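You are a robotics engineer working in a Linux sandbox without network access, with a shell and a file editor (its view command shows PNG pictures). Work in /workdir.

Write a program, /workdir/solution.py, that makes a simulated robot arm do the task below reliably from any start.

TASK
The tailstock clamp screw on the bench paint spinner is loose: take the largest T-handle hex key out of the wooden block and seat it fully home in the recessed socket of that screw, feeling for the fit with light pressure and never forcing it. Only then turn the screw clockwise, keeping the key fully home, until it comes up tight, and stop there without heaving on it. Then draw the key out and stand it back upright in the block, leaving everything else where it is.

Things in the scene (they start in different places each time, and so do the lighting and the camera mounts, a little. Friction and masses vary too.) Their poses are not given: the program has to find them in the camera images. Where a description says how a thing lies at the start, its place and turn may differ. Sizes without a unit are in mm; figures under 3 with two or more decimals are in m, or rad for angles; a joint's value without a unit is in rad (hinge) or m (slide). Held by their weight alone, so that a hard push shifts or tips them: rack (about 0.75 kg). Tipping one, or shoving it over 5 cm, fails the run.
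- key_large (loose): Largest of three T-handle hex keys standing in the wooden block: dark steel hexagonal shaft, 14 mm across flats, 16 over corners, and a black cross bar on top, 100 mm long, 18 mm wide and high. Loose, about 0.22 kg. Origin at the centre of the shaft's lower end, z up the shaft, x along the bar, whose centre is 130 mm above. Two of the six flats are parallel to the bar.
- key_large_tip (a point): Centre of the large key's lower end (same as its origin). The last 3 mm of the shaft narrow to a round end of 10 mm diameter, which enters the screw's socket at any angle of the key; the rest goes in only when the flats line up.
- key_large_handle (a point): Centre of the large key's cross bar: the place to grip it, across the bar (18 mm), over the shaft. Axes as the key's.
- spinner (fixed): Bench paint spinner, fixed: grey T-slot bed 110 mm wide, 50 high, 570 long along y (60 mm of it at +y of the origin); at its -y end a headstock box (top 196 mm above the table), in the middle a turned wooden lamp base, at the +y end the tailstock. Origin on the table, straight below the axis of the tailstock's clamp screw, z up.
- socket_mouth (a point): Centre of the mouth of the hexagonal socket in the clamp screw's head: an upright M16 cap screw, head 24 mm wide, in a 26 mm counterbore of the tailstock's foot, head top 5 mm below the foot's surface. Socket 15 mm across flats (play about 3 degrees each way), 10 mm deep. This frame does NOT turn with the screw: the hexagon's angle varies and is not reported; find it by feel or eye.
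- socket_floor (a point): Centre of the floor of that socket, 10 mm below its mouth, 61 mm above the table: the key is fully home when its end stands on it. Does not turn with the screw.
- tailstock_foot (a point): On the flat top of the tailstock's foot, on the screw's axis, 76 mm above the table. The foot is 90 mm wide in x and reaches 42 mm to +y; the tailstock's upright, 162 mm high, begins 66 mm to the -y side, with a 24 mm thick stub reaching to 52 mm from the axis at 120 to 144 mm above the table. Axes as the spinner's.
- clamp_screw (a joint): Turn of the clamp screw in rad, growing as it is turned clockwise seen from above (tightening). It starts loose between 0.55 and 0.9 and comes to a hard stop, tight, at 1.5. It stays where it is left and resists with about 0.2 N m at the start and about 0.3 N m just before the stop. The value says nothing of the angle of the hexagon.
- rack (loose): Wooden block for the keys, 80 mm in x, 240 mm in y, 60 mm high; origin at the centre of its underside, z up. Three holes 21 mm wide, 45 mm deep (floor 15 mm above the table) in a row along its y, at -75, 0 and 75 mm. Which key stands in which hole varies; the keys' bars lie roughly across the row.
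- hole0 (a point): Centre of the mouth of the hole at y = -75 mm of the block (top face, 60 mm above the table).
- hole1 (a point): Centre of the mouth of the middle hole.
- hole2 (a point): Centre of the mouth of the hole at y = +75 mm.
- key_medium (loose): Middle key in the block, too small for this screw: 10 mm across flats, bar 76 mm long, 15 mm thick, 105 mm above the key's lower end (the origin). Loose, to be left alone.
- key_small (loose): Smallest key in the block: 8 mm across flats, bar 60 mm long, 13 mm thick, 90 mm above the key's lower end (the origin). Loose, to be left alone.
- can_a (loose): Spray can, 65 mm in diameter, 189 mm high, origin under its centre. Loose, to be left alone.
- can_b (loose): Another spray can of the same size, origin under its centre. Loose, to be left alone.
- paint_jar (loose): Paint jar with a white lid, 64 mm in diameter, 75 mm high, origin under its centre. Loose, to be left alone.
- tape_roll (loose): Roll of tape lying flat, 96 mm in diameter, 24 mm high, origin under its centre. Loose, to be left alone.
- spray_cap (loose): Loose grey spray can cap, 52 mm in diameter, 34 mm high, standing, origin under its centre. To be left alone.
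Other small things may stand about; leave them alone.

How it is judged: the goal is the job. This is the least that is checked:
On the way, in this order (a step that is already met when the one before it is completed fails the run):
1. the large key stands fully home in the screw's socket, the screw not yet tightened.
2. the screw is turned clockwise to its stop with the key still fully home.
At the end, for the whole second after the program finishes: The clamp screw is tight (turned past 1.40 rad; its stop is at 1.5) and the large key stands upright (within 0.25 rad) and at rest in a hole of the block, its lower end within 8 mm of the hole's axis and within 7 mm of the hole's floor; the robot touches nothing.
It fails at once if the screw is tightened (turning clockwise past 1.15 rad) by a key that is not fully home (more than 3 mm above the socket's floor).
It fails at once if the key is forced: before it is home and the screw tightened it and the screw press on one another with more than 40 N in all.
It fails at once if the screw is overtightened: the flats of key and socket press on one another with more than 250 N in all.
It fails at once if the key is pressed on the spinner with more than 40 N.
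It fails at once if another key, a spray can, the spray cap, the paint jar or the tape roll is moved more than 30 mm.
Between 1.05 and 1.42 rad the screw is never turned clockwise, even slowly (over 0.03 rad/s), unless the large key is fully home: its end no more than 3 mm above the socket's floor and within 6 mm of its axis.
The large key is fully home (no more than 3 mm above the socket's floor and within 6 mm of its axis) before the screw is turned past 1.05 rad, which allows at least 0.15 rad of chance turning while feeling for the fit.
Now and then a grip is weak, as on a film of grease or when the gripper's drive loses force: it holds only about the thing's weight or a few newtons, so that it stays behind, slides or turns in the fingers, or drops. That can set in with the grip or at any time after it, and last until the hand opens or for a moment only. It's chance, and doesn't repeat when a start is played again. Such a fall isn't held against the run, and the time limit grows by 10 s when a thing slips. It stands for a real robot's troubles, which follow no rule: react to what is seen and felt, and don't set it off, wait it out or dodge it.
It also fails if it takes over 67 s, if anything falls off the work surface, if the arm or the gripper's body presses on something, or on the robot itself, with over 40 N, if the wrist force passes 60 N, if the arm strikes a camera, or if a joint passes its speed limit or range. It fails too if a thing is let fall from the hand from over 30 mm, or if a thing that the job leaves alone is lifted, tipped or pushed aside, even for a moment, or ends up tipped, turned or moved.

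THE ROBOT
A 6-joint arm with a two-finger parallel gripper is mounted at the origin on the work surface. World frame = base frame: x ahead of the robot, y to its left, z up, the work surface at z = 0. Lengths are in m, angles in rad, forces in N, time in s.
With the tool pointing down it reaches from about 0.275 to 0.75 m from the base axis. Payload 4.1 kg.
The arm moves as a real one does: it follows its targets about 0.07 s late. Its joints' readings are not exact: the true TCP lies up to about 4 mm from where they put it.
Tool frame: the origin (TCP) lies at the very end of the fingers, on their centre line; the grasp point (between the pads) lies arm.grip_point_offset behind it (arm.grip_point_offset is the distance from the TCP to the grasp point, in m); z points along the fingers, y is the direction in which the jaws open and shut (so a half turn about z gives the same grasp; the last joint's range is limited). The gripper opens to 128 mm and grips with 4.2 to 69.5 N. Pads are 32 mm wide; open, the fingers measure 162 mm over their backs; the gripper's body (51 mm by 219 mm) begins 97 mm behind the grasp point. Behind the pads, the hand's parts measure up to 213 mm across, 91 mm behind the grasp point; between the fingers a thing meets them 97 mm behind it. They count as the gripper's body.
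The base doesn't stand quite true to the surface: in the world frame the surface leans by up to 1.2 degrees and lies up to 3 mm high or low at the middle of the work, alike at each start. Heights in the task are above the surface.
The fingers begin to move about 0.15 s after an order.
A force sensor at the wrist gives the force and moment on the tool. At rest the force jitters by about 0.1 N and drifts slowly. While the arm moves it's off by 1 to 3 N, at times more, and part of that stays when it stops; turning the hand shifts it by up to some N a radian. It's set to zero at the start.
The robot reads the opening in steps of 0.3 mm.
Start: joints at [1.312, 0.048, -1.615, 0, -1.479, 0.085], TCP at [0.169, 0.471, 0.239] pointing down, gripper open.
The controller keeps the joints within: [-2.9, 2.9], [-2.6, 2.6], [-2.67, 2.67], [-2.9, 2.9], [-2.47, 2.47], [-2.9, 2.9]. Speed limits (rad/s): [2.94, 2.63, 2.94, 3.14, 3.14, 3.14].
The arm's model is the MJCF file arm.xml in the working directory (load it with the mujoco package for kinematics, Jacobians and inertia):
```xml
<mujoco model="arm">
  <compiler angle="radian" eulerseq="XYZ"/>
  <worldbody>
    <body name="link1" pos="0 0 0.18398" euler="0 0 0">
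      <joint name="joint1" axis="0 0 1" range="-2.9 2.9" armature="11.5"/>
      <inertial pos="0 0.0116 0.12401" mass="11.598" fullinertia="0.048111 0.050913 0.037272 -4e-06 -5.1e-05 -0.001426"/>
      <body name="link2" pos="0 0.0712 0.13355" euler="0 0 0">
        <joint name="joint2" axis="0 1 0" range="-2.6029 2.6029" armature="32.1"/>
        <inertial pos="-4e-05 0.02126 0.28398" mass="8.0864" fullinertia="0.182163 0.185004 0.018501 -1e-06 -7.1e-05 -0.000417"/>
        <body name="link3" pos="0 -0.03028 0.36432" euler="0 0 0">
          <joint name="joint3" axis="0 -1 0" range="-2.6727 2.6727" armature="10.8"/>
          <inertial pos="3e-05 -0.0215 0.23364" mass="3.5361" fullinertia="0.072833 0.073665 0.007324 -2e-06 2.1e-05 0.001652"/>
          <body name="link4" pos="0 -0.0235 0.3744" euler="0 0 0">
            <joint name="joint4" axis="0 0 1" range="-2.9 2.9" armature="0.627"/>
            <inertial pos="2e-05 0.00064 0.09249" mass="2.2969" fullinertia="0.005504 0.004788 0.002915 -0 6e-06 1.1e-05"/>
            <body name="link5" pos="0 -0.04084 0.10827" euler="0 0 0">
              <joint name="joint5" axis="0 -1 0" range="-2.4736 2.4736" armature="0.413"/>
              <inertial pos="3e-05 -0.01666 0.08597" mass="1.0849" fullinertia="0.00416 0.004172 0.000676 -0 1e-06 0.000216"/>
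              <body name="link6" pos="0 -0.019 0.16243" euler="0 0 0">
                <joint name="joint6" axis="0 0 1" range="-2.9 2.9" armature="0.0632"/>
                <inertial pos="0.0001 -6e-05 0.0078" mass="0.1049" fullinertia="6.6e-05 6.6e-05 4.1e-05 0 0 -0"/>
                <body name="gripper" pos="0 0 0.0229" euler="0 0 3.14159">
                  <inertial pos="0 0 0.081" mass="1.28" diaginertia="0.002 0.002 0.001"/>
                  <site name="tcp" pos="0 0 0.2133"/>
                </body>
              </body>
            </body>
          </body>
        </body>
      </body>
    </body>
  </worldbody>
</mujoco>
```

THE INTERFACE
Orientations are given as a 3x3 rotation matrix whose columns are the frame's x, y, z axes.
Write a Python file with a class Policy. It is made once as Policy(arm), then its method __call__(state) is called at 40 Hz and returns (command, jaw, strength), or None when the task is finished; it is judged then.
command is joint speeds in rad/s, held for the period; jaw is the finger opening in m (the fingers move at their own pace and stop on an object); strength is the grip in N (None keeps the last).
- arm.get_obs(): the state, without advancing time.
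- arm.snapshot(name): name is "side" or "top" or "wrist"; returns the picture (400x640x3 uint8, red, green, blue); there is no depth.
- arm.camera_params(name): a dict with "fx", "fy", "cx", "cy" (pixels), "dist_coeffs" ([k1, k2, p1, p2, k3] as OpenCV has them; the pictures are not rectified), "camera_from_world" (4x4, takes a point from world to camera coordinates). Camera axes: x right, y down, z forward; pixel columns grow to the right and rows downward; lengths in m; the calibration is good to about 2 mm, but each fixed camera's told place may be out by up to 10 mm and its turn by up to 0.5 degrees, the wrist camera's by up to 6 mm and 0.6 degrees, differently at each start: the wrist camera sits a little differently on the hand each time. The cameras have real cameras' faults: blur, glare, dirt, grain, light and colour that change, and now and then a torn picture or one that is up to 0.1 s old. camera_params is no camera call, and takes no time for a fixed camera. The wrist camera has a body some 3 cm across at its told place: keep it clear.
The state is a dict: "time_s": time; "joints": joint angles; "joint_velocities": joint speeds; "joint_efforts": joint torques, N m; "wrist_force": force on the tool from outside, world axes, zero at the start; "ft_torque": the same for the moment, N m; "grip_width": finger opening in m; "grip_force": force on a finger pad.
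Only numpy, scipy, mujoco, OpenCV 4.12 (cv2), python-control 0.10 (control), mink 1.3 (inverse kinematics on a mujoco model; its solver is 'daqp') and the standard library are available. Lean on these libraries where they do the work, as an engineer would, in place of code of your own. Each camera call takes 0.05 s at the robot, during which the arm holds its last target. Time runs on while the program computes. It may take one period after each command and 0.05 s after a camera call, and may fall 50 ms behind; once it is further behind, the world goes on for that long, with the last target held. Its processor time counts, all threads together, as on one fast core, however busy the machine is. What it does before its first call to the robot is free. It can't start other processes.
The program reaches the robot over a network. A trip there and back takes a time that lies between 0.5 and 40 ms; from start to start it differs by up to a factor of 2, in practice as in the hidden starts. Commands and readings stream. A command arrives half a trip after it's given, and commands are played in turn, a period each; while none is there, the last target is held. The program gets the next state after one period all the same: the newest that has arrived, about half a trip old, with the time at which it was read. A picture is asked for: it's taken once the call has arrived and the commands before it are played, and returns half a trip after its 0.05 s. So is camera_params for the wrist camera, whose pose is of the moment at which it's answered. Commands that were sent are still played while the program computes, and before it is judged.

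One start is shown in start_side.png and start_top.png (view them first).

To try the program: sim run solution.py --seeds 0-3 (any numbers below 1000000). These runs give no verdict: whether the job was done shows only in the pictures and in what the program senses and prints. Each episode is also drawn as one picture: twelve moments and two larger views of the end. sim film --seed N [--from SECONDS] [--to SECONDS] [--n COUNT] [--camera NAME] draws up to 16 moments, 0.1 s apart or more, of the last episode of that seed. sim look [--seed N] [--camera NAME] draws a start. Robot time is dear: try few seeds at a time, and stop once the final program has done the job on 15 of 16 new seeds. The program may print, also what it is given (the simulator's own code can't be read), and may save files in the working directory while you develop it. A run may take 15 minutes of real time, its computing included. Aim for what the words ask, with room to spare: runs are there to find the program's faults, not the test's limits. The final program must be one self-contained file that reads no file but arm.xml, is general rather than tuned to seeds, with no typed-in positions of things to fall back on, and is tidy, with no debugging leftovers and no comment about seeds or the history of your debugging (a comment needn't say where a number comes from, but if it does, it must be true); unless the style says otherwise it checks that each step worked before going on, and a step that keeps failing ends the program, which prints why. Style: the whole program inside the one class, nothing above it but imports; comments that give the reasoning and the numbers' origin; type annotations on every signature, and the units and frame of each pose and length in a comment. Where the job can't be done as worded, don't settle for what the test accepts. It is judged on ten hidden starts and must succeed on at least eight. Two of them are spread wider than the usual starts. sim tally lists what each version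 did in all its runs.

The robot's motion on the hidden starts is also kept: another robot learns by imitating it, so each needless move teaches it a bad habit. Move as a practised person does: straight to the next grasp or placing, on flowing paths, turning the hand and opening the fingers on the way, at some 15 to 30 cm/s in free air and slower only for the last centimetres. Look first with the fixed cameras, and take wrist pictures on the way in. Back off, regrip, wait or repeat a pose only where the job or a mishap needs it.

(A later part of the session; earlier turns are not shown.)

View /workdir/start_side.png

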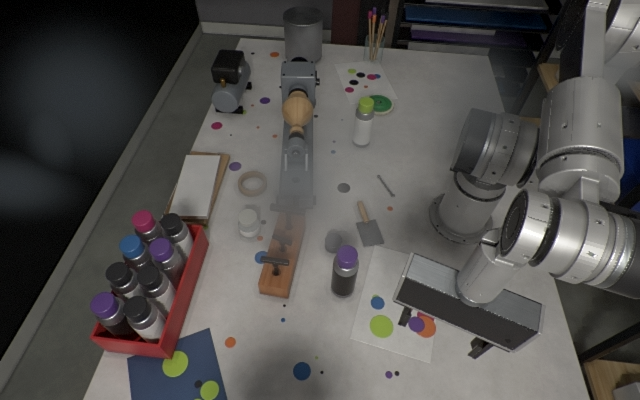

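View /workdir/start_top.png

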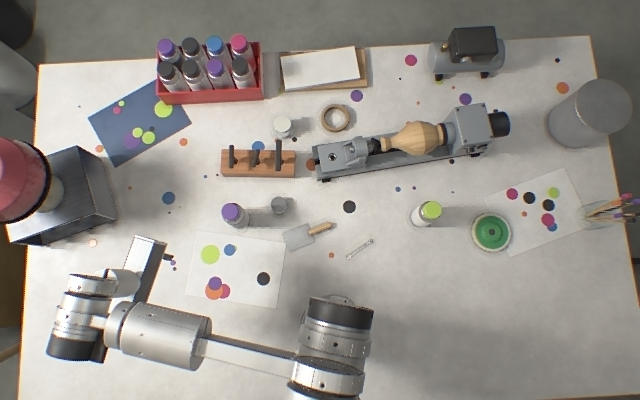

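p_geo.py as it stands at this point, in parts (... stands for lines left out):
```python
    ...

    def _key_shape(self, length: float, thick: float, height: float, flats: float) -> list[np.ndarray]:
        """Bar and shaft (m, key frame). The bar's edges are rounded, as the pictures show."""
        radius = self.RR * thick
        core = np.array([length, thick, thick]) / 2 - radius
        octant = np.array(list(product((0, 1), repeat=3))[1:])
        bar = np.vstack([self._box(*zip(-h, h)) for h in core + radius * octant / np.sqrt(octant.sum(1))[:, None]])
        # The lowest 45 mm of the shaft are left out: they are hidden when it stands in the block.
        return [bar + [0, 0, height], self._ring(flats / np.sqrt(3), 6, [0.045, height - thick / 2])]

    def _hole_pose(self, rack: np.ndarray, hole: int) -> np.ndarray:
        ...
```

```bash
cd /workdir; sed "s/if '_seat' in l\['step'\]\]\[25:\]/if {'_tighten','_draw_out','_feel_for_flats','_carry_to_rack'}\&set(l['step'])][:-55]/; s/(A\[:,:2\]-m)\*1e3)/np.clip((A[:,:2]-m)*1e3,-6,6))/" ps.py > pt.py; python pt.py 4 5 6 8; grep drawn out.txt
```

View /workdir/m.png

```text
seed 1 drawn, picture: /workdir/pics/film_17_1.png
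seed 4 drawn, picture: /workdir/pics/film_17_4.png
seed 5 drawn, picture: /workdir/pics/film_17_5.png
seed 6 drawn, picture: /workdir/pics/film_17_6.png
seed 7 drawn, picture: /workdir/pics/film_17_7.png
seed 8 drawn, picture: /workdir/pics/film_17_8.png
```

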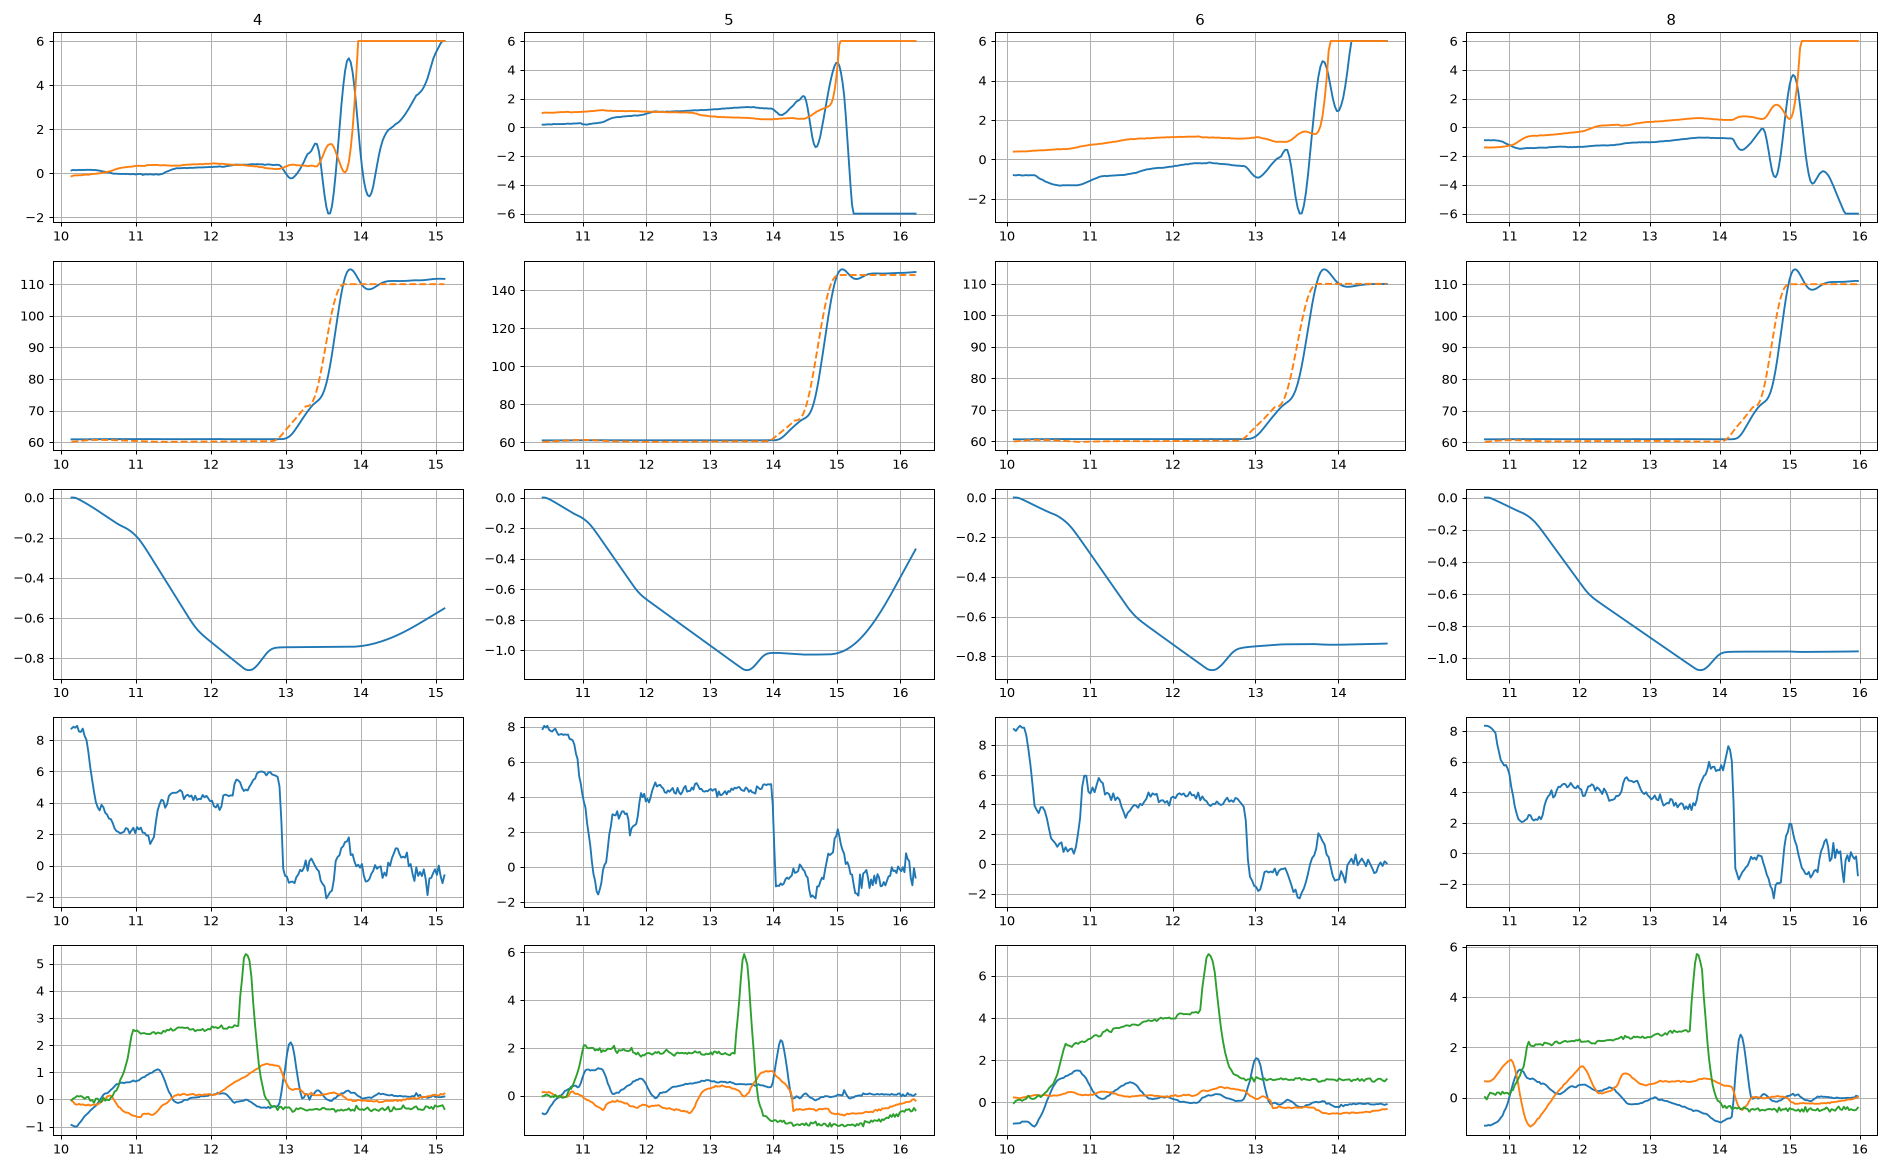

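```bash
cd /workdir; cat > t7.py <<'E'
from k import *
from scipy import signal,optimize
L,P=pickle.load(open('data/probe1.pk','rb'))
t=np.array([s['time_s'] for s,q in L]);Q=np.array([q for s,q in L]);Y=np.array([s['joints'] for s,q in L])
te=np.r_[t[1:],t[-1]+.025];T=np.arange(0,t[-1],.005)
kt=np.c_[te-.025+1e-4,te].ravel();o=np.argsort(kt,kind='stable')
for j in (0,1,2,4,5):
    u=np.interp(T,np.maximum.accumulate(kt),np.c_[np.r_[Q[0,j],Q[:-1,j]],Q[:,j]].ravel())-Q[0,j]
    def r(x):
        y=signal.lsim(([x[0],1],[x[2],x[1],1]),u,T)[1];return (np.interp(t-x[3],T,y)-(Y[:,j]-Q[0,j]))*1e3
    s=optimize.least_squares(r,[.03,.06,.003,.05],x_scale=[.01,.01,.001,.01],bounds=(0,1));x=s.x
    print(j,x,s.fun.std(),'lag',x[1]-x[0]+x[3],'c',x[2]+(x[0]**2-x[1]**2)/2)
E
python t7.py; python pl.py 4 2.2 6
```

View /workdir/m.png

View /workdir/pics/film_17_5.png

```text
0 [0.0398 0.0722 0.0039 0.0322] 0.7401881356104767 lag 0.06461815266132341 c 0.002067792706468455
1 [0.0581 0.0692 0.0053 0.0525] 1.6151115108999496 lag 0.06356170290009643 c 0.0045598964728635
2 [0.0181 0.042  0.0031 0.0433] 1.239484724445752 lag 0.06716332218357347 c 0.002398510492692631
4 [0.0944 0.1047 0.0003 0.0583] 0.4949913415323873 lag 0.0685151057650699 c -0.000719449001256637
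5 [0.0709 0.087  0.0003 0.0533] 0.28340247032022986 lag 0.06945811023401016 c -0.0009701667511621038
```

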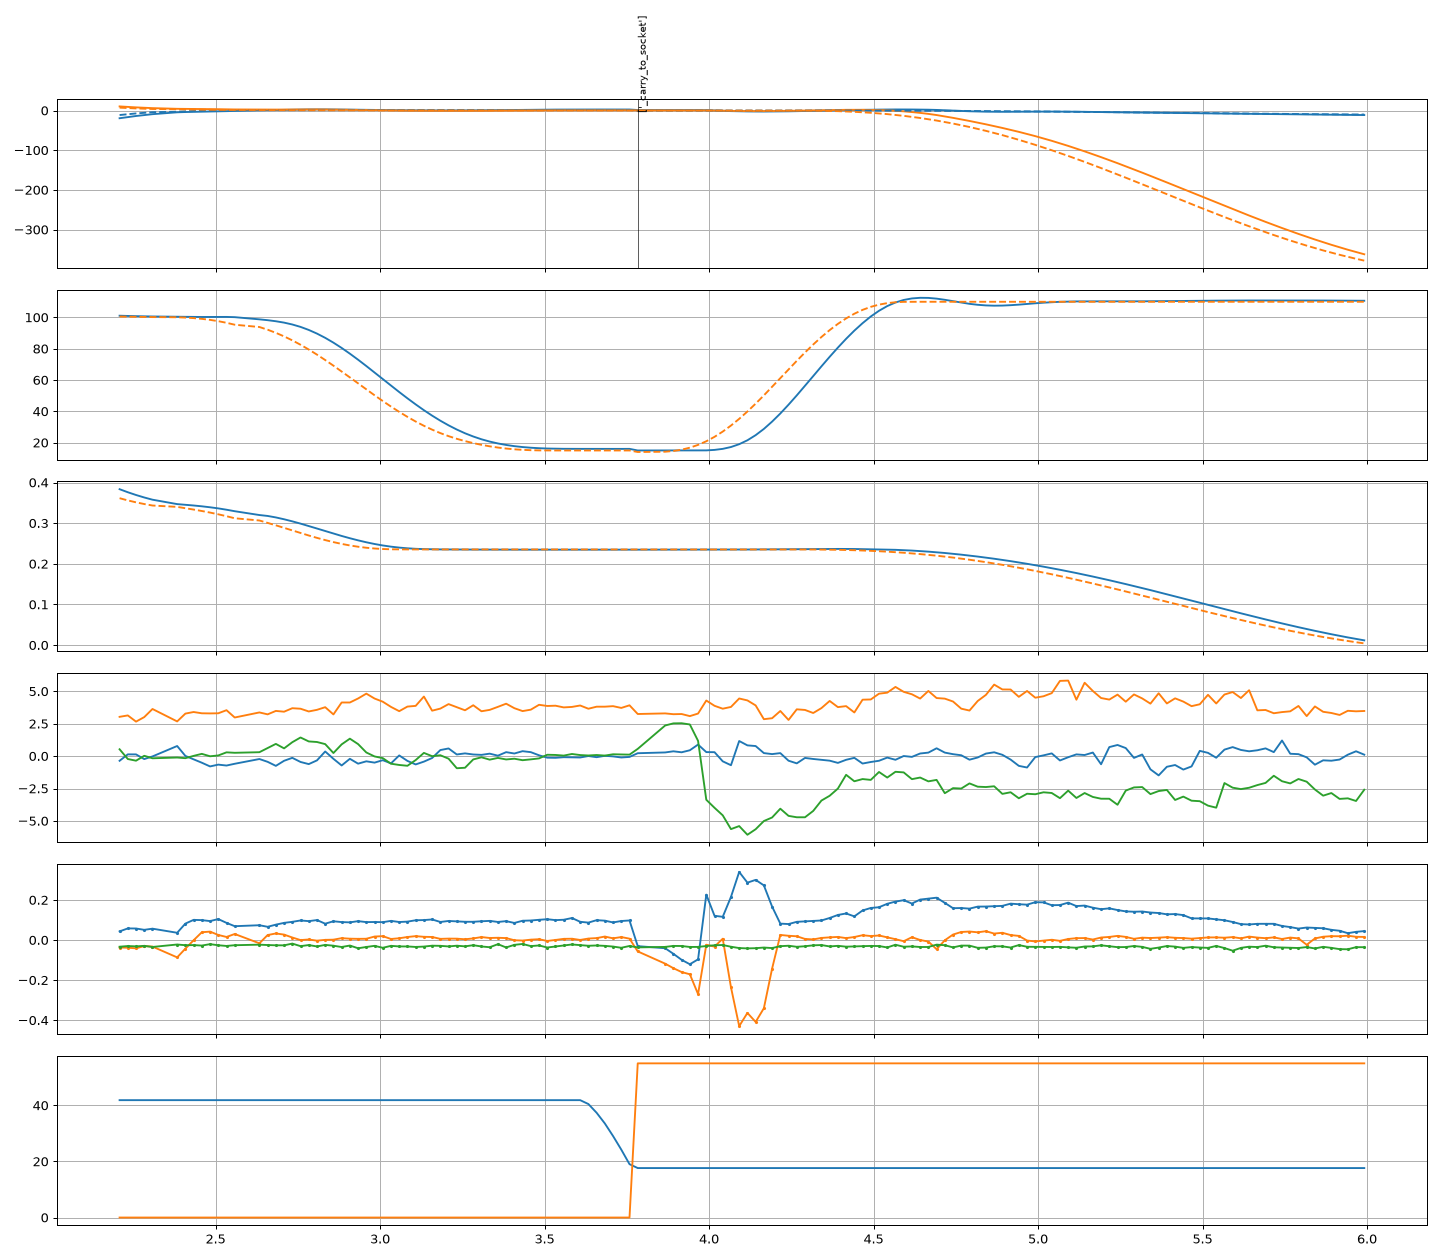

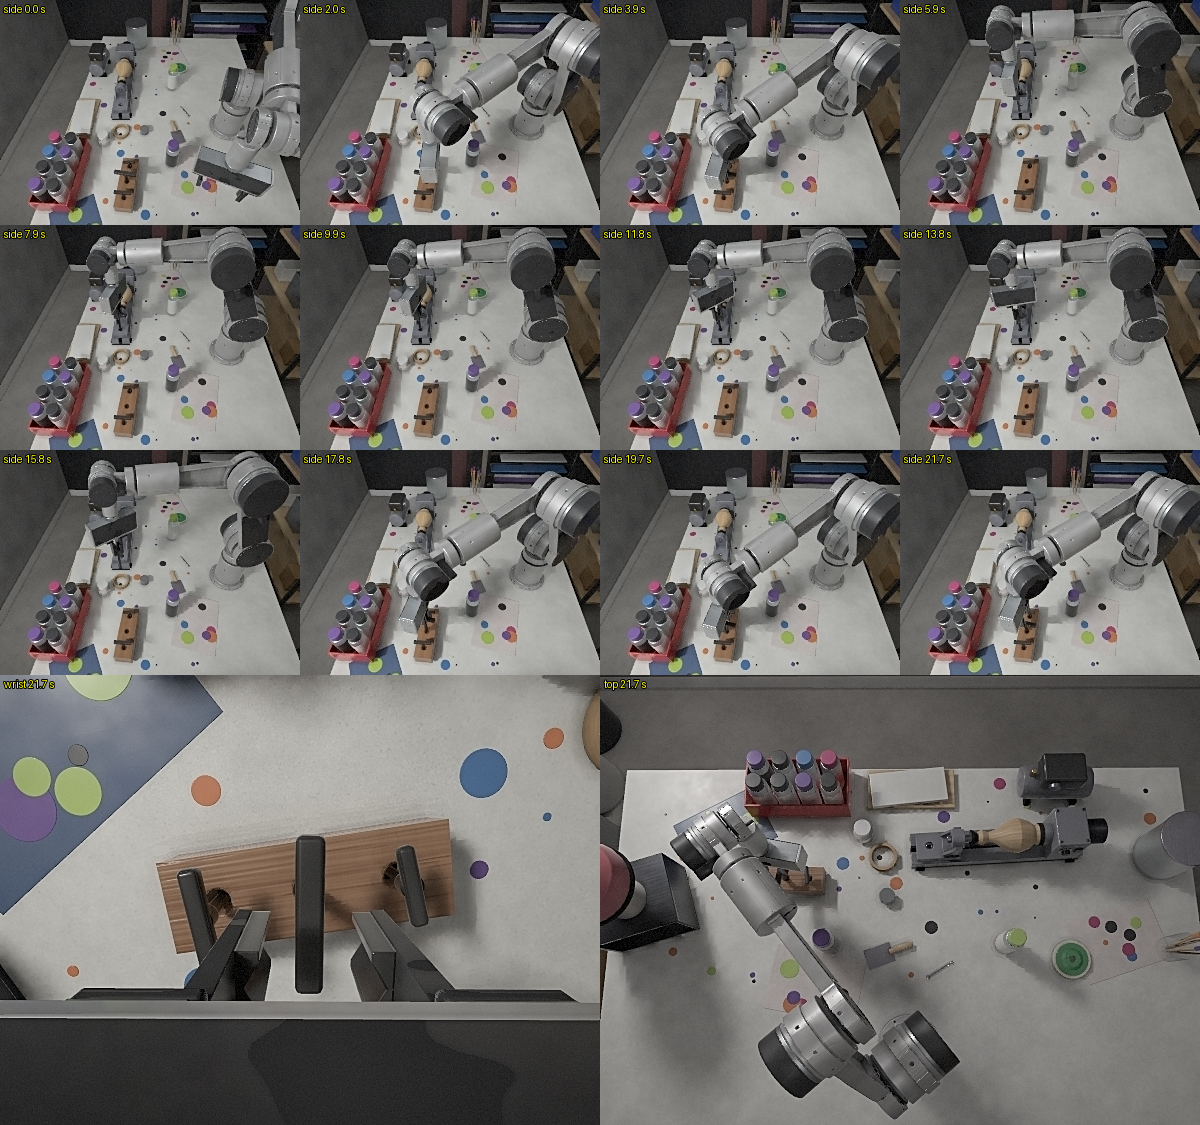

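```bash
cd /workdir; python - <<'E'
from ed import rep
s=open('p_job.py').read()
def sub(a,b,new):
    global s
    i=s.index("    def "+a+"(");j=s.index("    def "+b+"(") if b else len(s)
    s=s[:i]+new+s[j:]
sub('_job','_survey','''    def _job(self) -> Generator[None, None, None]:
        """The whole task. After a mishap it finds the key again and goes on from where that is."""
        key, place = self._survey(), "rack"
        failed_seatings = 0
        for _ in range(6):
            try:
                if place == "bench":
                    yield from self._pick_up_fallen(key)
                else:
                    yield from self._pick(key, place)
                    if place == "rack":
                        yield from self._carry_to_socket()
                    if not self.tight:
                        if (yield from self._seat()):
                            yield from self._tighten()
                        else:  # stood in the block and taken afresh, the key is square in the hand again
                            print("The key did not go home; putting it back")
                            failed_seatings += 1
                    yield from self._draw_out()
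                slid = yield from self._carry_to_rack()
                yield from self._stand_in_rack(slid)
                dropped = False
            except self.Slipped as mishap:
                print(f"Mishap at {self.state['time_s']:.1f} s: {mishap}")
                dropped = True
            yield from self._let_go()
            key, place = yield from self._locate_key(dropped)
            if place == "rack" and self.tight:
                print("Done: the screw is tight and the key stands in the block")
                return
            if failed_seatings == 2:
                raise self.Failed("the key does not go home in the socket")
        raise self.Failed("the key keeps slipping")

''')
sub('_pick','_carry_to_socket','''    def _pick(self, key: np.ndarray, place: str) -> Generator[None, None, None]:
        """Grips, across its bar, the key that stands at about this pose in the "rack" or "socket"."""
        self.jaw = self.JAW_OPEN
        if np.any(abs(self.pose - key)[[0, 1, 3]] > (0.02, 0.02, 0.3)):
            key = yield from self._approach(key, place)
        # Lined up in the first half of the descent, before the fingers are level with the bar.
        self._stroke(np.r_[key[:2], self._goal()[2], key[3:]], 0.45)
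        self._stroke(key, max(0.95, 8 * (self._goal()[2] - key[2])))
        yield from self._run(until=0.1)  # the fingers start 0.15 s after the order
        yield from self._close(self.KEYS[0][1])
        # The pads have centred and squared the bar; along it and in pitch the key is as it stood.
        hold = self._pose(np.linalg.solve(self._tool(self.state["joints"]), self._frame(key)), 0)  # in the tool
        self._set_hold(self._frame([hold[0], 0, hold[2], 0, hold[4], np.pi]))
        self.bar_mark = self._bar_level(self._look("wrist"))
        print('D hold', self.state['time_s'], hold, self.bar_mark)

    def _approach(self, key: np.ndarray, place: str) -> Generator[None, None, np.ndarray]:
        """Sweeps over to a standing key's rough pose; returns its pose as measured on the way in."""
        key[3] = self._nearest(key[3], np.arctan2(key[1], key[0]), np.pi)  # keeps the last joint central
        # 90 mm up, the fingers pass over the spray cans and the camera has the block in view.
        self._stroke(self._at(key, key[2] + 0.09))
        yield from self._run(until=0.3)
        self._stroke(self._at(key, key[2] + 0.045), 0.9)  # the fingers stay 22 mm above the bar
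        sightings = 0
        for attempt in range(10):
            view = self._look("wrist")
            if not sightings:  # with the fingers at a second opening, the calibration is firmer
                self._calibrate([self.first["wrist"], view])
            seen = self._find_standing_key(view, place, key[3], 0.3 if attempt < 2 else 0.9)
            if seen is not None:
                key, sightings = seen, sightings + 1
                if sightings == 2:  # the second is taken at low speed, when its age matters little
                    return key
                self._stroke(self._at(key, self._goal()[2]), 0.7)
            elif attempt == 3 and place == "rack":  # from afar, another key may have been taken for it
                key = self._find_large_key([view], [self.rack])
                self._stroke(self._at(key, key[2] + 0.07))
                yield from self._run()
            yield from self._wait(0.2)
        raise self.Failed("the wrist camera does not see the large key where it should stand")

    def _close(self, width: float) -> Generator[None, None, None]:
        """Shuts the fingers and checks that they bear on something of about this width (m)."""
        self.jaw = 0.0
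        for _ in range(round(0.7 / self.DT)):  # twice what closing takes
            if self.state["grip_width"] > width + 0.008:
                self._zero_sensor()
                self.tare[2] -= self.KEY_WEIGHT  # zero is to mean that the key hangs free
            yield from self._tick()
            if self.state["grip_force"] > 0.8 * self.grip and abs(self.state["grip_width"] / width - 1) < 0.12:
                self.holding = True
                return
        raise self.Slipped("the fingers got no firm hold")

''')
sub('_seat','_sink','''    def _seat(self) -> Generator[None, None, bool]:
        """Works the key into the socket; returns whether it stands on the floor with its flats bearing.

        Where it comes to rest tells what is wrong: 10 mm above the floor it is on the screw's head,
        7 mm above it the round end is in but the flats do not line up.
        """
        deadline = self.state["time_s"] + 14  # leaves time for a second attempt
        yield from self._sink(aim=self.pose[2] > self.SOCKET_MOUTH)
        outcome = "dropped"
        while outcome != "missed" and self.state["time_s"] < deadline:
            gap, yaw, previous = self._actual()[2] - self.SOCKET_FLOOR, self.pose[3], outcome
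            print('D rest', self.state['time_s'], outcome, (self._actual() - self.socket)[:3] * 1000, round(self._nearest(yaw - self.socket[3], 0, np.pi / 3), 3))
            if previous == "loose" or previous == "dropped" and gap > 0.0083:
                outcome = yield from self._feel_for_hole(0.006)
            else:
                outcome = yield from self._feel_for_flats()
            if outcome == "bears":
                gap = self._actual()[2] - self.SOCKET_FLOOR
                if previous == "bears" or abs(gap) < 0.002 and 0 < yaw - self.pose[3] < 0.2:
                    print('D home', self.state['time_s'], (self._actual() - self.socket)[:3] * 1000, round(self._nearest(self.pose[3] - self.socket[3], 0, np.pi / 3), 3), round(self.pose[3], 2))
                    if abs(gap) > 0.002:  # let go of, it stands home under its own weight
                        raise self.Slipped("the key is in the socket but has shifted in the fingers")
                    return True
                # The flats may have caught just inside the mouth: ease them, to let it sink on.
                self._stroke(self.pose + [0, 0, 0, 0.07 * np.sign(self._felt()[2]), 0, 0], 0.3)
            yield from self._sink(aim=False)
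        return False

''')
sub('_tighten','', '''    def _tighten(self) -> Generator[None, None, None]:
        """Turns clockwise, pressing lightly, until the moment jumps at the stop; then eases off."""
        start, before = self._actual(), self.turned
        # The screw's drag of 0.2 to 0.3 N m is followed over 0.5 s, as the sensor's zero wanders.
        drags: deque[float] = deque([0.28] * 20, maxlen=20)
        while True:
            side, up, twist = self._felt()
            now = self._actual()
            self.turned = before + start[3] - now[3]
            # No stop is due in the first 0.6 rad, so there only a plainer jump is believed.
            if twist > np.median(drags) + (0.11 if self.turned > 0.5 else 0.2):
                break
            drags.append(twist)
            self._check_grip()
            if not -0.004 < now[2] - start[2] < 0.0015:
                raise self.Slipped("the hand does not stay at the height of the seated key")
            if self.turned - before > 1.4:  # the stop is at most 0.95 rad away
                raise self.Failed("the screw does not come up tight")
            # Met at 0.25 rad/s, the stop takes the moment to about 0.5 N m before the hand is still.
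            speed = np.interp(self.turned, (0, 0.06, 0.4, 0.5), (0.25, 0.55, 0.55, 0.25))
            # Whatever the force reads, the hand is never sent above the height at which it was home.
            rise = min(self._press(up, 0.002), 5 * (start[2] - self.pose[2]))
            yield from self._feel_on(side, np.zeros(2), rise, -speed)
        self.tight = True
        print('D tight', self.state['time_s'], self.turned, twist, np.median(drags))
        # Back by the wind-up of the wrist (0.06 rad) and half the play: too little to move the screw.
        self._stroke(self.pose + [0, 0, 0, 0.12, 0, 0], 0.4)
        yield from self._run()

    def _draw_out(self) -> Generator[None, None, None]:
        """Pulls the key straight up, with at most 10 N, until its flats are out of the socket."""
        for tick in range(round(4 / self.DT)):
            if self._actual()[2] > self.SOCKET_MOUTH - 0.003:
                return
            self._check_grip()
            side, up, _ = self._felt()
            yield from self._feel_on(side, np.zeros(2), np.clip(0.003 * (up + 10), 0, min(0.025, 0.004 * tick)))
        raise self.Slipped("the key binds in the socket")

    def _carry_to_rack(self) -> Generator[None, None, float]:
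        """Brings the key's tip to just above its hole; returns how far it slid on the way (m)."""
        hole = self._hole_pose(self.rack, self.hole)
        across = self._nearest(hole[3], self.pose[3], np.pi)
        hole[3] = np.clip(self.pose[3], across - 0.15, across + 0.15)  # clear of the other bars
        height = max(self._clearance(self.pose, hole), self.pose[2])
        self._stroke(self._at(self.pose, height))
        # Half way up, the key is clear of the spinner or has plainly stayed behind.
        self._stroke(self._at(hole, height), delay=self._time_left() / 2)
        yield from self._run(until=0.6)
        self._stroke(self._at(hole, self.RACK_TOP + 0.028), 0.8)  # room for a key that slid
        yield from self._wait(0.3)
        slid = self._slide([self._bar_level(self._look("wrist"))])
        self._stroke(self._at(hole, self.RACK_TOP + 0.006 + slid), 0.8)
        yield from self._run(until=0.1)
        return slid

    def _stand_in_rack(self, slid: float) -> Generator[None, None, None]:
        """Lowers the key, which may hang `slid` (m) low, into its hole until the floor bears it."""
        misses = 0
        for tick in range(round(8 / self.DT)):
            if tick == 0 or tick < 10 and self._felt()[1] < 2:  # the last move is still dying away
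                self._zero_sensor()
            side, up, _ = self._felt()
            gap = self._actual()[2] - self.HOLE_FLOOR
            # Rubbing on the wall pushes sideways too; the floor pushes only up.
            if gap < -0.005 or gap < 0.006 + 1.5 * slid and up > 2.2 + np.linalg.norm(side):
                print('D down', self.state['time_s'], (self._actual() - self._hole_pose(self.rack, self.hole))[:3] * 1000)
                return
            if up > 3 and gap > 0.04:
                misses += (yield from self._feel_for_hole(0.012)) != "dropped"
                if misses == 3:
                    break
            # Slow at the rim and at the floor: a touch gives about 1.5 N for each mm/s.
            above = self.pose[2] - self.HOLE_FLOOR - slid
            speed = np.interp(above, (0.001, 0.005, 0.018, 0.033, 0.042), (0.007, 0.016, 0.07, 0.07, 0.018))
            yield from self._feel_on(side, np.zeros(2), self._press(up - 1, speed))
        if gap > 0.02:  # from any lower it slides home when let go
            raise self.Failed("the key does not go down into its hole")

    def _let_go(self) -> Generator[None, None, None]:
        """Opens the fingers and lifts them clear of the bar, high enough to see all of it."""
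        empty = self.state["grip_width"] < 0.012
        self.holding = False
        self.jaw = max(self.JAW_OPEN, self.state["grip_width"] + 0.018)
        for pace in np.linspace(0.9, 0, 10):  # while the fingers open, any move under way is braked
            self._advance(pace)
            yield
        self.strokes.clear()
        self.grip = self.GRIP
        self._set_hold(self.planned_hold)
        self.pose[3] = self._nearest(self.pose[3], self.commanded.q[0] - self.commanded.q[5], 2 * np.pi)
        self._stroke(self.pose + [0, 0, 0.02 if empty else 0.055, 0, 0, 0])
        yield from self._run(until=0.05)

    # ------------------------------------------------------------------ finding the key again

    def _locate_key(self, dropped: bool) -> Generator[None, None, tuple[np.ndarray, str]]:
        """Pose of the key, and whether it is in the "rack", in the "socket" or on the "bench"."""
        for attempt in range(4):
            view = self._look("wrist")
            for place, spot in (("rack", self._hole_pose(self.rack, self.hole)), ("socket", self.socket)):
                if np.linalg.norm(spot[:2] - view.tool[:2, 3]) < 0.15:
                    key = self._find_standing_key(view, place, self.pose[3], np.pi / 2)
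                    if key is not None:
                        return key, place
            if dropped and attempt == 1:
                # From here the camera takes in the 0.25 m around that a key may tumble.
                self.jaw = 0.128
                self._stroke(self._at(self.pose, 0.2))
                yield from self._run()
            elif dropped and attempt > 1:
                key, found = self._find_lying_key([view], self.pose, 0.25, np.pi)
                if found > 0.5:
                    self.first["fallen"] = view
                    return key, "bench"
            yield from self._wait(0.1)
        raise self.Failed("the key is nowhere to be seen")

    def _pick_up_fallen(self, key: np.ndarray) -> Generator[None, None, None]:
        """Takes a lying key lightly by the two ends of its bar, so that lifted it swings upright."""
        length, _, height, _ = self.KEYS[0]

        def over_bar(tcp_height: float) -> np.ndarray:
            """Steering pose with the TCP so far (m) above the bar, the shaft on the camera's side."""
            frame = self._frame(key)
            bar = self._apply(frame, np.array([0, 0, height]))
            yaw = np.arctan2(-frame[1, 2], -frame[0, 2])
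            if not -2.0 < yaw < 2.7:  # the last joint's range leaves only the other way round
                yaw -= np.pi * np.sign(yaw)
            return np.r_[bar[:2], max(bar[2], 0.009) + tcp_height - self.planned_hold[2, 3], yaw, 0, 0]

        self._stroke(over_bar(0.2))
        yield from self._wait(self._time_left() + 0.2)
        key, found = self._find_lying_key([self._look("wrist"), self.first["fallen"]], key, 0.02, 0.1)
        if found < 0.5:
            raise self.Failed("cannot make out how the fallen key lies")
        self._stroke(over_bar(0.12), 0.9)
        goal = over_bar(-0.004)
        self._zero_sensor()
        yield from self._run(until=0.3)
        self._stroke(goal, 2.6)  # slowly, for it may lie close to other things
        while self.strokes:
            yield from self._tick()
            if self._felt()[1] > 5:
                self.strokes.clear()
                self.pose[2] = self._actual()[2]
                self._stroke(over_bar(0.2))
                yield from self._run()
                raise self.Failed("something is in the fingers' way beside the fallen key")
        self.grip = 4.2  # N, the least: it carries the key but lets it swing
        yield from self._close(length)
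        bar = np.linalg.solve(self._tool(self.state["joints"]), self._frame(key) @ [0, 0, height, 1])  # in the tool
        # The bar goes up and over the tip, which so stays where it is.
        self._stroke(self.pose + [0, 0, height + 0.015, 0, 0, 0], 1.8)
        self._stroke(np.r_[key[:2], self._goal()[2:]], 1.5, delay=0.6)
        yield from self._wait(self._time_left() + 0.3)
        self.grip = self.GRIP
        yield from self._wait(0.3)
        self._set_hold(self._find_swing(self._look("wrist"), bar[:3] * [1, 0, 1]))
        self.bar_mark = None

''')
open('p_job.py','w').write(s)
rep('p_job.py',"delay=0.4)  # by then the tip has left the hole","delay=0.5)  # by then the tip has left the hole",
"        sightings = []\n","        sightings, levels = [], []\n","bar = self._bar_in_hand(view)","levels.append(self._bar_level(view))","found, bar)","found, (levels[-1] - self.bar_mark) * 1000)",
"self.FOOT_TOP + 0.002), 0.9)\n        yield from self._run()","self.FOOT_TOP + 0.003 + self._slide(levels)), 1.0)\n        yield from self._run(until=0.05)",
"if aim and tick < 10 and self._felt()[1] < 2:","if aim and (tick == 0 or tick < 10 and self._felt()[1] < 2):",
"> 2.5 + 0.5 * up","> 1.5 + 0.5 * max(up, 3)",
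"wanders by 0.06 N m per rad of turn: let it follow, over 1 s.","wanders by up to 0.15 N m per rad of turn: let the tare follow.","np.clip(twist, -0.02, 0.02) * self.DT","2.5 * np.clip(twist, -0.02, 0.02) * self.DT",
"self.pose[3] < start - 0.2:","self.pose[3] < start - 0.22:")
rep('p_mot.py',"0.35 + max(np.linalg.norm(change[:3]) / 0.21, np.linalg.norm(change[3:]) / 1.0)","0.65 + max(np.linalg.norm(change[:3]) / 0.25, np.linalg.norm(change[3:]) / 1.1)",
"def _advance(self)","def _advance(self, pace: float = 1.0)","one period along the strokes.","one period along the strokes, at a share of their pace.","stroke.time += self.DT","stroke.time += pace * self.DT",
"    def _run(",'''    def _check_grip(self) -> None:
        """Gives up a grip whose force has gone, or whose fingers the bar is prising open."""
        if self.state["grip_force"] < 0.4 * self.grip or self.state["grip_width"] > self.KEYS[0][1] + 0.002:
            raise self.Slipped("the grip has gone slack")

    def _run(''',"give = np.clip(0.002 *","give = np.clip(0.002 *")
rep('p_head.py',"GRIP_DEPTH = 0.017","GRIP_DEPTH = 0.014","0.042  # m: 12 mm","0.036  # m: 9 mm","\n    # Outline of a finger","    KEY_WEIGHT = 2.2  # N, of the large one\n\n    # Outline of a finger","        self.holding = False\n","        self.holding = False\n        self.bar_mark: float | None = None  # _bar_level just after the bar was gripped across\n        self.first: dict[str, SimpleNamespace] = {}  # views kept for later use\n","        self.hole = 0 ","        self.spinner = np.zeros(6)  # pose of the spinner, as a fixed camera sees it\n        self.hole = 0 ","    RR = 0.3\n","")
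rep('p_geo.py',"self.RR * thick","0.3 * thick","        # The lowest 45 mm of the shaft are left out: they are hidden when it stands in the block.\n","","[0.045, height","[0.001, height")
s=open('p_img.py').read()
sub('_bar_in_hand','_find_socket','''    def _find_lying_key(self, views: Sequence[SimpleNamespace], near: np.ndarray, reach: float,
                        doubt: float) -> tuple[np.ndarray, float]:
        """Pose of the large key lying within `reach` (m) and `doubt` (rad) of a pose, and the share
        of its outline found in some wrist views."""
        # Nearer the camera, the other keys look as large: leave out where they stand (m, block frame).
        others = [self._box((-0.04, 0.04), (y - 0.015, y + 0.015), (0.06, 0.128))
                  for hole, y in enumerate(self.HOLES) if hole != self.hole]
        self._hide(views[0], others, self._frame(self.rack))
        shape = self.key_shapes[0]
        key = near if len(views) > 1 else np.r_[near[:2], 0.008, near[3], 0, np.pi / 2]
        _, key = self._scan(views[0], "light", shape, key, reach, 0.008, np.arange(-doubt, doubt + 0.01, 0.1))
        _, key = self._scan(views[0], "light", shape, key, 0.01, 0.002, np.linspace(-0.06, 0.06, 5))
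        # Two views also tell whether it lies propped up on something.
        tilt = 0.1 if len(views) > 1 else 0.03
        r = self._fit(views, "light", shape, key, (0.005, tilt / 20, 0.005, tilt, 0.05, tilt), 0.1, (6, 4, 2))
        print('D lying', r)
        return r

    def _find_swing(self, view: SimpleNamespace, bar: np.ndarray) -> np.ndarray:
        """Frame (m) in the tool of a key that hangs by its bar's ends, from the centre of the bar
        (m, tool frame) and the look of the shaft in a wrist view."""
        holds, scores = [], []
        for swing in np.arange(-0.9, 1.6, 0.01):  # rad from straight down, towards the camera
            hold = (self._frame([*bar, 0, swing, 0]) @ self._frame([0, 0, self.KEYS[0][2], np.pi / 2, 0, np.pi]))
            points, normals = self._outline(view, self.key_shapes[0], view.tool @ hold)
            pixels = self._project(view, self._apply(view.tool @ hold, points))
            shaft = points[:, 2] < 0.1
            holds.append(hold)
            scores.append((self._contrast(view.light, pixels, 1.5 * normals) * self._sample(view.clear, pixels))[shaft].sum())
        hold = holds[np.argmax(scores)]
        print('D swing', -0.9 + 0.01 * np.argmax(scores), max(scores), bar, self.state['grip_width'])
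        if hold[2, 2] > -0.55:  # to right it, the hand would have to lean by more than a radian
            raise self.Failed("the fallen key does not swing upright")
        return hold

    def _bar_level(self, view: SimpleNamespace) -> float:
        """A reading (m) that grows as the held bar slides down the pads, from a wrist view, in which
        the bar is then marked as hiding what is behind it."""
        frame, bar = view.tool @ self.hold, self.key_shapes[0][:1]
        seen, _ = self._fit([view], "light", bar, self._pose(frame, 0), (0.003, 0.0005, 0.01, 0, 0, 0), reaches=(8, 3))
        self._hide(view, bar, self._frame(seen))
        # A lower bar looks narrower, and its end shifts as if moved an eighth as far along the bar.
        # Glare upsets the two signs in opposite ways, so they are averaged.
        along, _, up = np.linalg.solve(frame, self._frame(seen))[:3, 3]
        return 4 * along - up

    def _slide(self, levels: Sequence[float]) -> float:
        """How far (m) the key has slid down the pads, from readings of _bar_level."""
        slid = 0.0 if self.bar_mark is None else np.median(levels) - self.bar_mark
        print('D slid', round(slid * 1000, 1))
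        return min(slid, 0.022) if slid > 0.004 else 0.0  # 4 mm is noise; beyond 22 it would be out

''')
open('p_img.py','w').write(s)
E
cat > p_drop.py <<'E'
_B2=Policy
class Policy(_B2):
    t0=None
    def __call__(s,st):
        r=super().__call__(st)
        if r is None: return r
        if s.t0 is None and WHEN in s.log[-1]['step']:
            a=s._hole_pose(s.rack,0)[1]-.045;b=s.socket[1]+.06
            if abs(s._actual()[1]-(a+b)/2-LEAD)<.01: s.t0=st['time_s']
        if s.t0 and st['time_s']<s.t0+.2: return r[0],.022,r[2]
        return r
E
cat >> b.sh <<'E'
(cat dev.py p_drop.py; echo "WHEN='_carry_to_socket';LEAD=.11") > drop1.py
(cat dev.py p_drop.py; echo "WHEN='_carry_to_rack';LEAD=-.09") > drop2.py
E
sh go.sh 4 drop1.py; python pv.py 4 5 99 1; cp $(grep -o '/workdir/pics.*png' out.txt) m.png
```

View /workdir/m2.png

```text
seed 4: ran (43.7 s, 1.05 s of it while the program computed)
  peaks : {'wrist_N': 10.94, 'joint_speed': 0.46}
    D survey ((0.9128887829759744, array([ 0.5225,  0.3775,  0.    , -0.044 ,  0.    ,  0.    ])), (0.9003105943493622, array([ 0.5087, -0.159 ,  0.    , -0.0196,  0.    ,  0.    ])))
    D key 2.3083 rack 0.8268205292888635 0.9722222222222222 [0.5224 0.3034 0.0178 0.233  0.     0.    ] [0.9163 0.3705 2.7755]
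    D key 2.5583 rack 0.8285191271450398 0.9722222222222222 [0.5221 0.3034 0.0166 0.2346 0.     0.    ] [0.496  0.1958 1.6245]
    D hold 3.7583 [-0.0012  0.0001  0.1169 -0.0006 -0.0019  3.1411] 0.00035460493370574955
    Mishap at 5.7 s: the key has left the fingers
    D key 6.6417 socket 0 0.375 [ 0.5173 -0.1547  0.0614  1.2027  0.      0.    ] [8.5551 4.332  0.435 ]
    D key 6.7917 socket 0 0.19444444444444445 [ 0.5298 -0.1791  0.0606  0.5914  0.      0.    ] [ 21.0888 -20.0999  -0.4273]
    D key 7.8917 socket 0 0.4027777777777778 [ 0.5143 -0.162   0.0612  1.201   0.      0.    ] [ 5.5605 -2.9315  0.1889]
    D lying (array([ 0.5391,  0.1078,  0.0033, -0.0939, -0.0018,  1.5283]), 0.9193548387096774)
    D lying (array([ 0.5394,  0.1078,  0.0054, -0.0937,  0.0242,  1.5195]), 0.9274193548387096)
    D swing -0.06999999999999995 153.7095 [-0.0001 -0.     -0.0034] 0.098956
    D slid 0.0
    D down 21.0167 [0.5381 0.3058 5.8451]
    D key 22.0917 rack 0.7939815464673023 0.3333333333333333 [0.5014 0.3322 0.0147 1.0621 0.     0.    ] [-21.5184   7.6461  -0.311 ]
    D key 22.2417 rack 0.7849952111119874 0.9861111111111112 [ 0.5229  0.2924  0.014  -0.0871  0.      0.    ] [  1.206  -10.0713  -0.9598]
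    D key 24.075 rack 0.7999847779656314 0.9583333333333334 [ 0.5226  0.2931  0.016  -0.1145  0.      0.    ] [  0.7178 -10.1675   1.0317]
    D key 24.325 rack 0.8084502283246314 0.9583333333333334 [ 0.523   0.2933  0.017  -0.0932  0.      0.    ] [  0.9784 -10.9377   1.9685]
    D hold 25.525 [-0.0009  0.001   0.1169  0.0005 -0.0016  3.1404] -0.0030447937155593887
    D socket 28.1333 [ 0.512  -0.167   0.      0.1654  0.      0.    ] 0.9236111111111112 3.244638198701504
    D socket 28.3333 [ 0.5115 -0.1637  0.      0.2554  0.      0.    ] 0.9236111111111112 2.5923452147728425
    D socket 28.5417 [ 0.5116 -0.1637  0.      0.2484  0.      0.    ] 0.9027777777777778 2.3147257738367086
    D slid 2.6
    D rest 32.4417 dropped [ 0.3249  0.5671 60.7416] 0.0
    D home 33.1417 [ 0.3607  0.9563 60.8106] -0.161 0.09
    D tight 34.9667 0.6979933261258466 0.3923487898931114 0.2575444410874556
    D slid 2.8
    D down 41.1917 [ 0.7765  0.452  -0.2049]
    D key 42.2667 rack 0.7591996138995335 1.0 [ 0.5224  0.3044  0.0148 -0.1757  0.      0.    ] [ 0.8895  0.644  -0.2407]
    Done: the screw is tight and the key stands in the block
    TAG 154833
1 run
```

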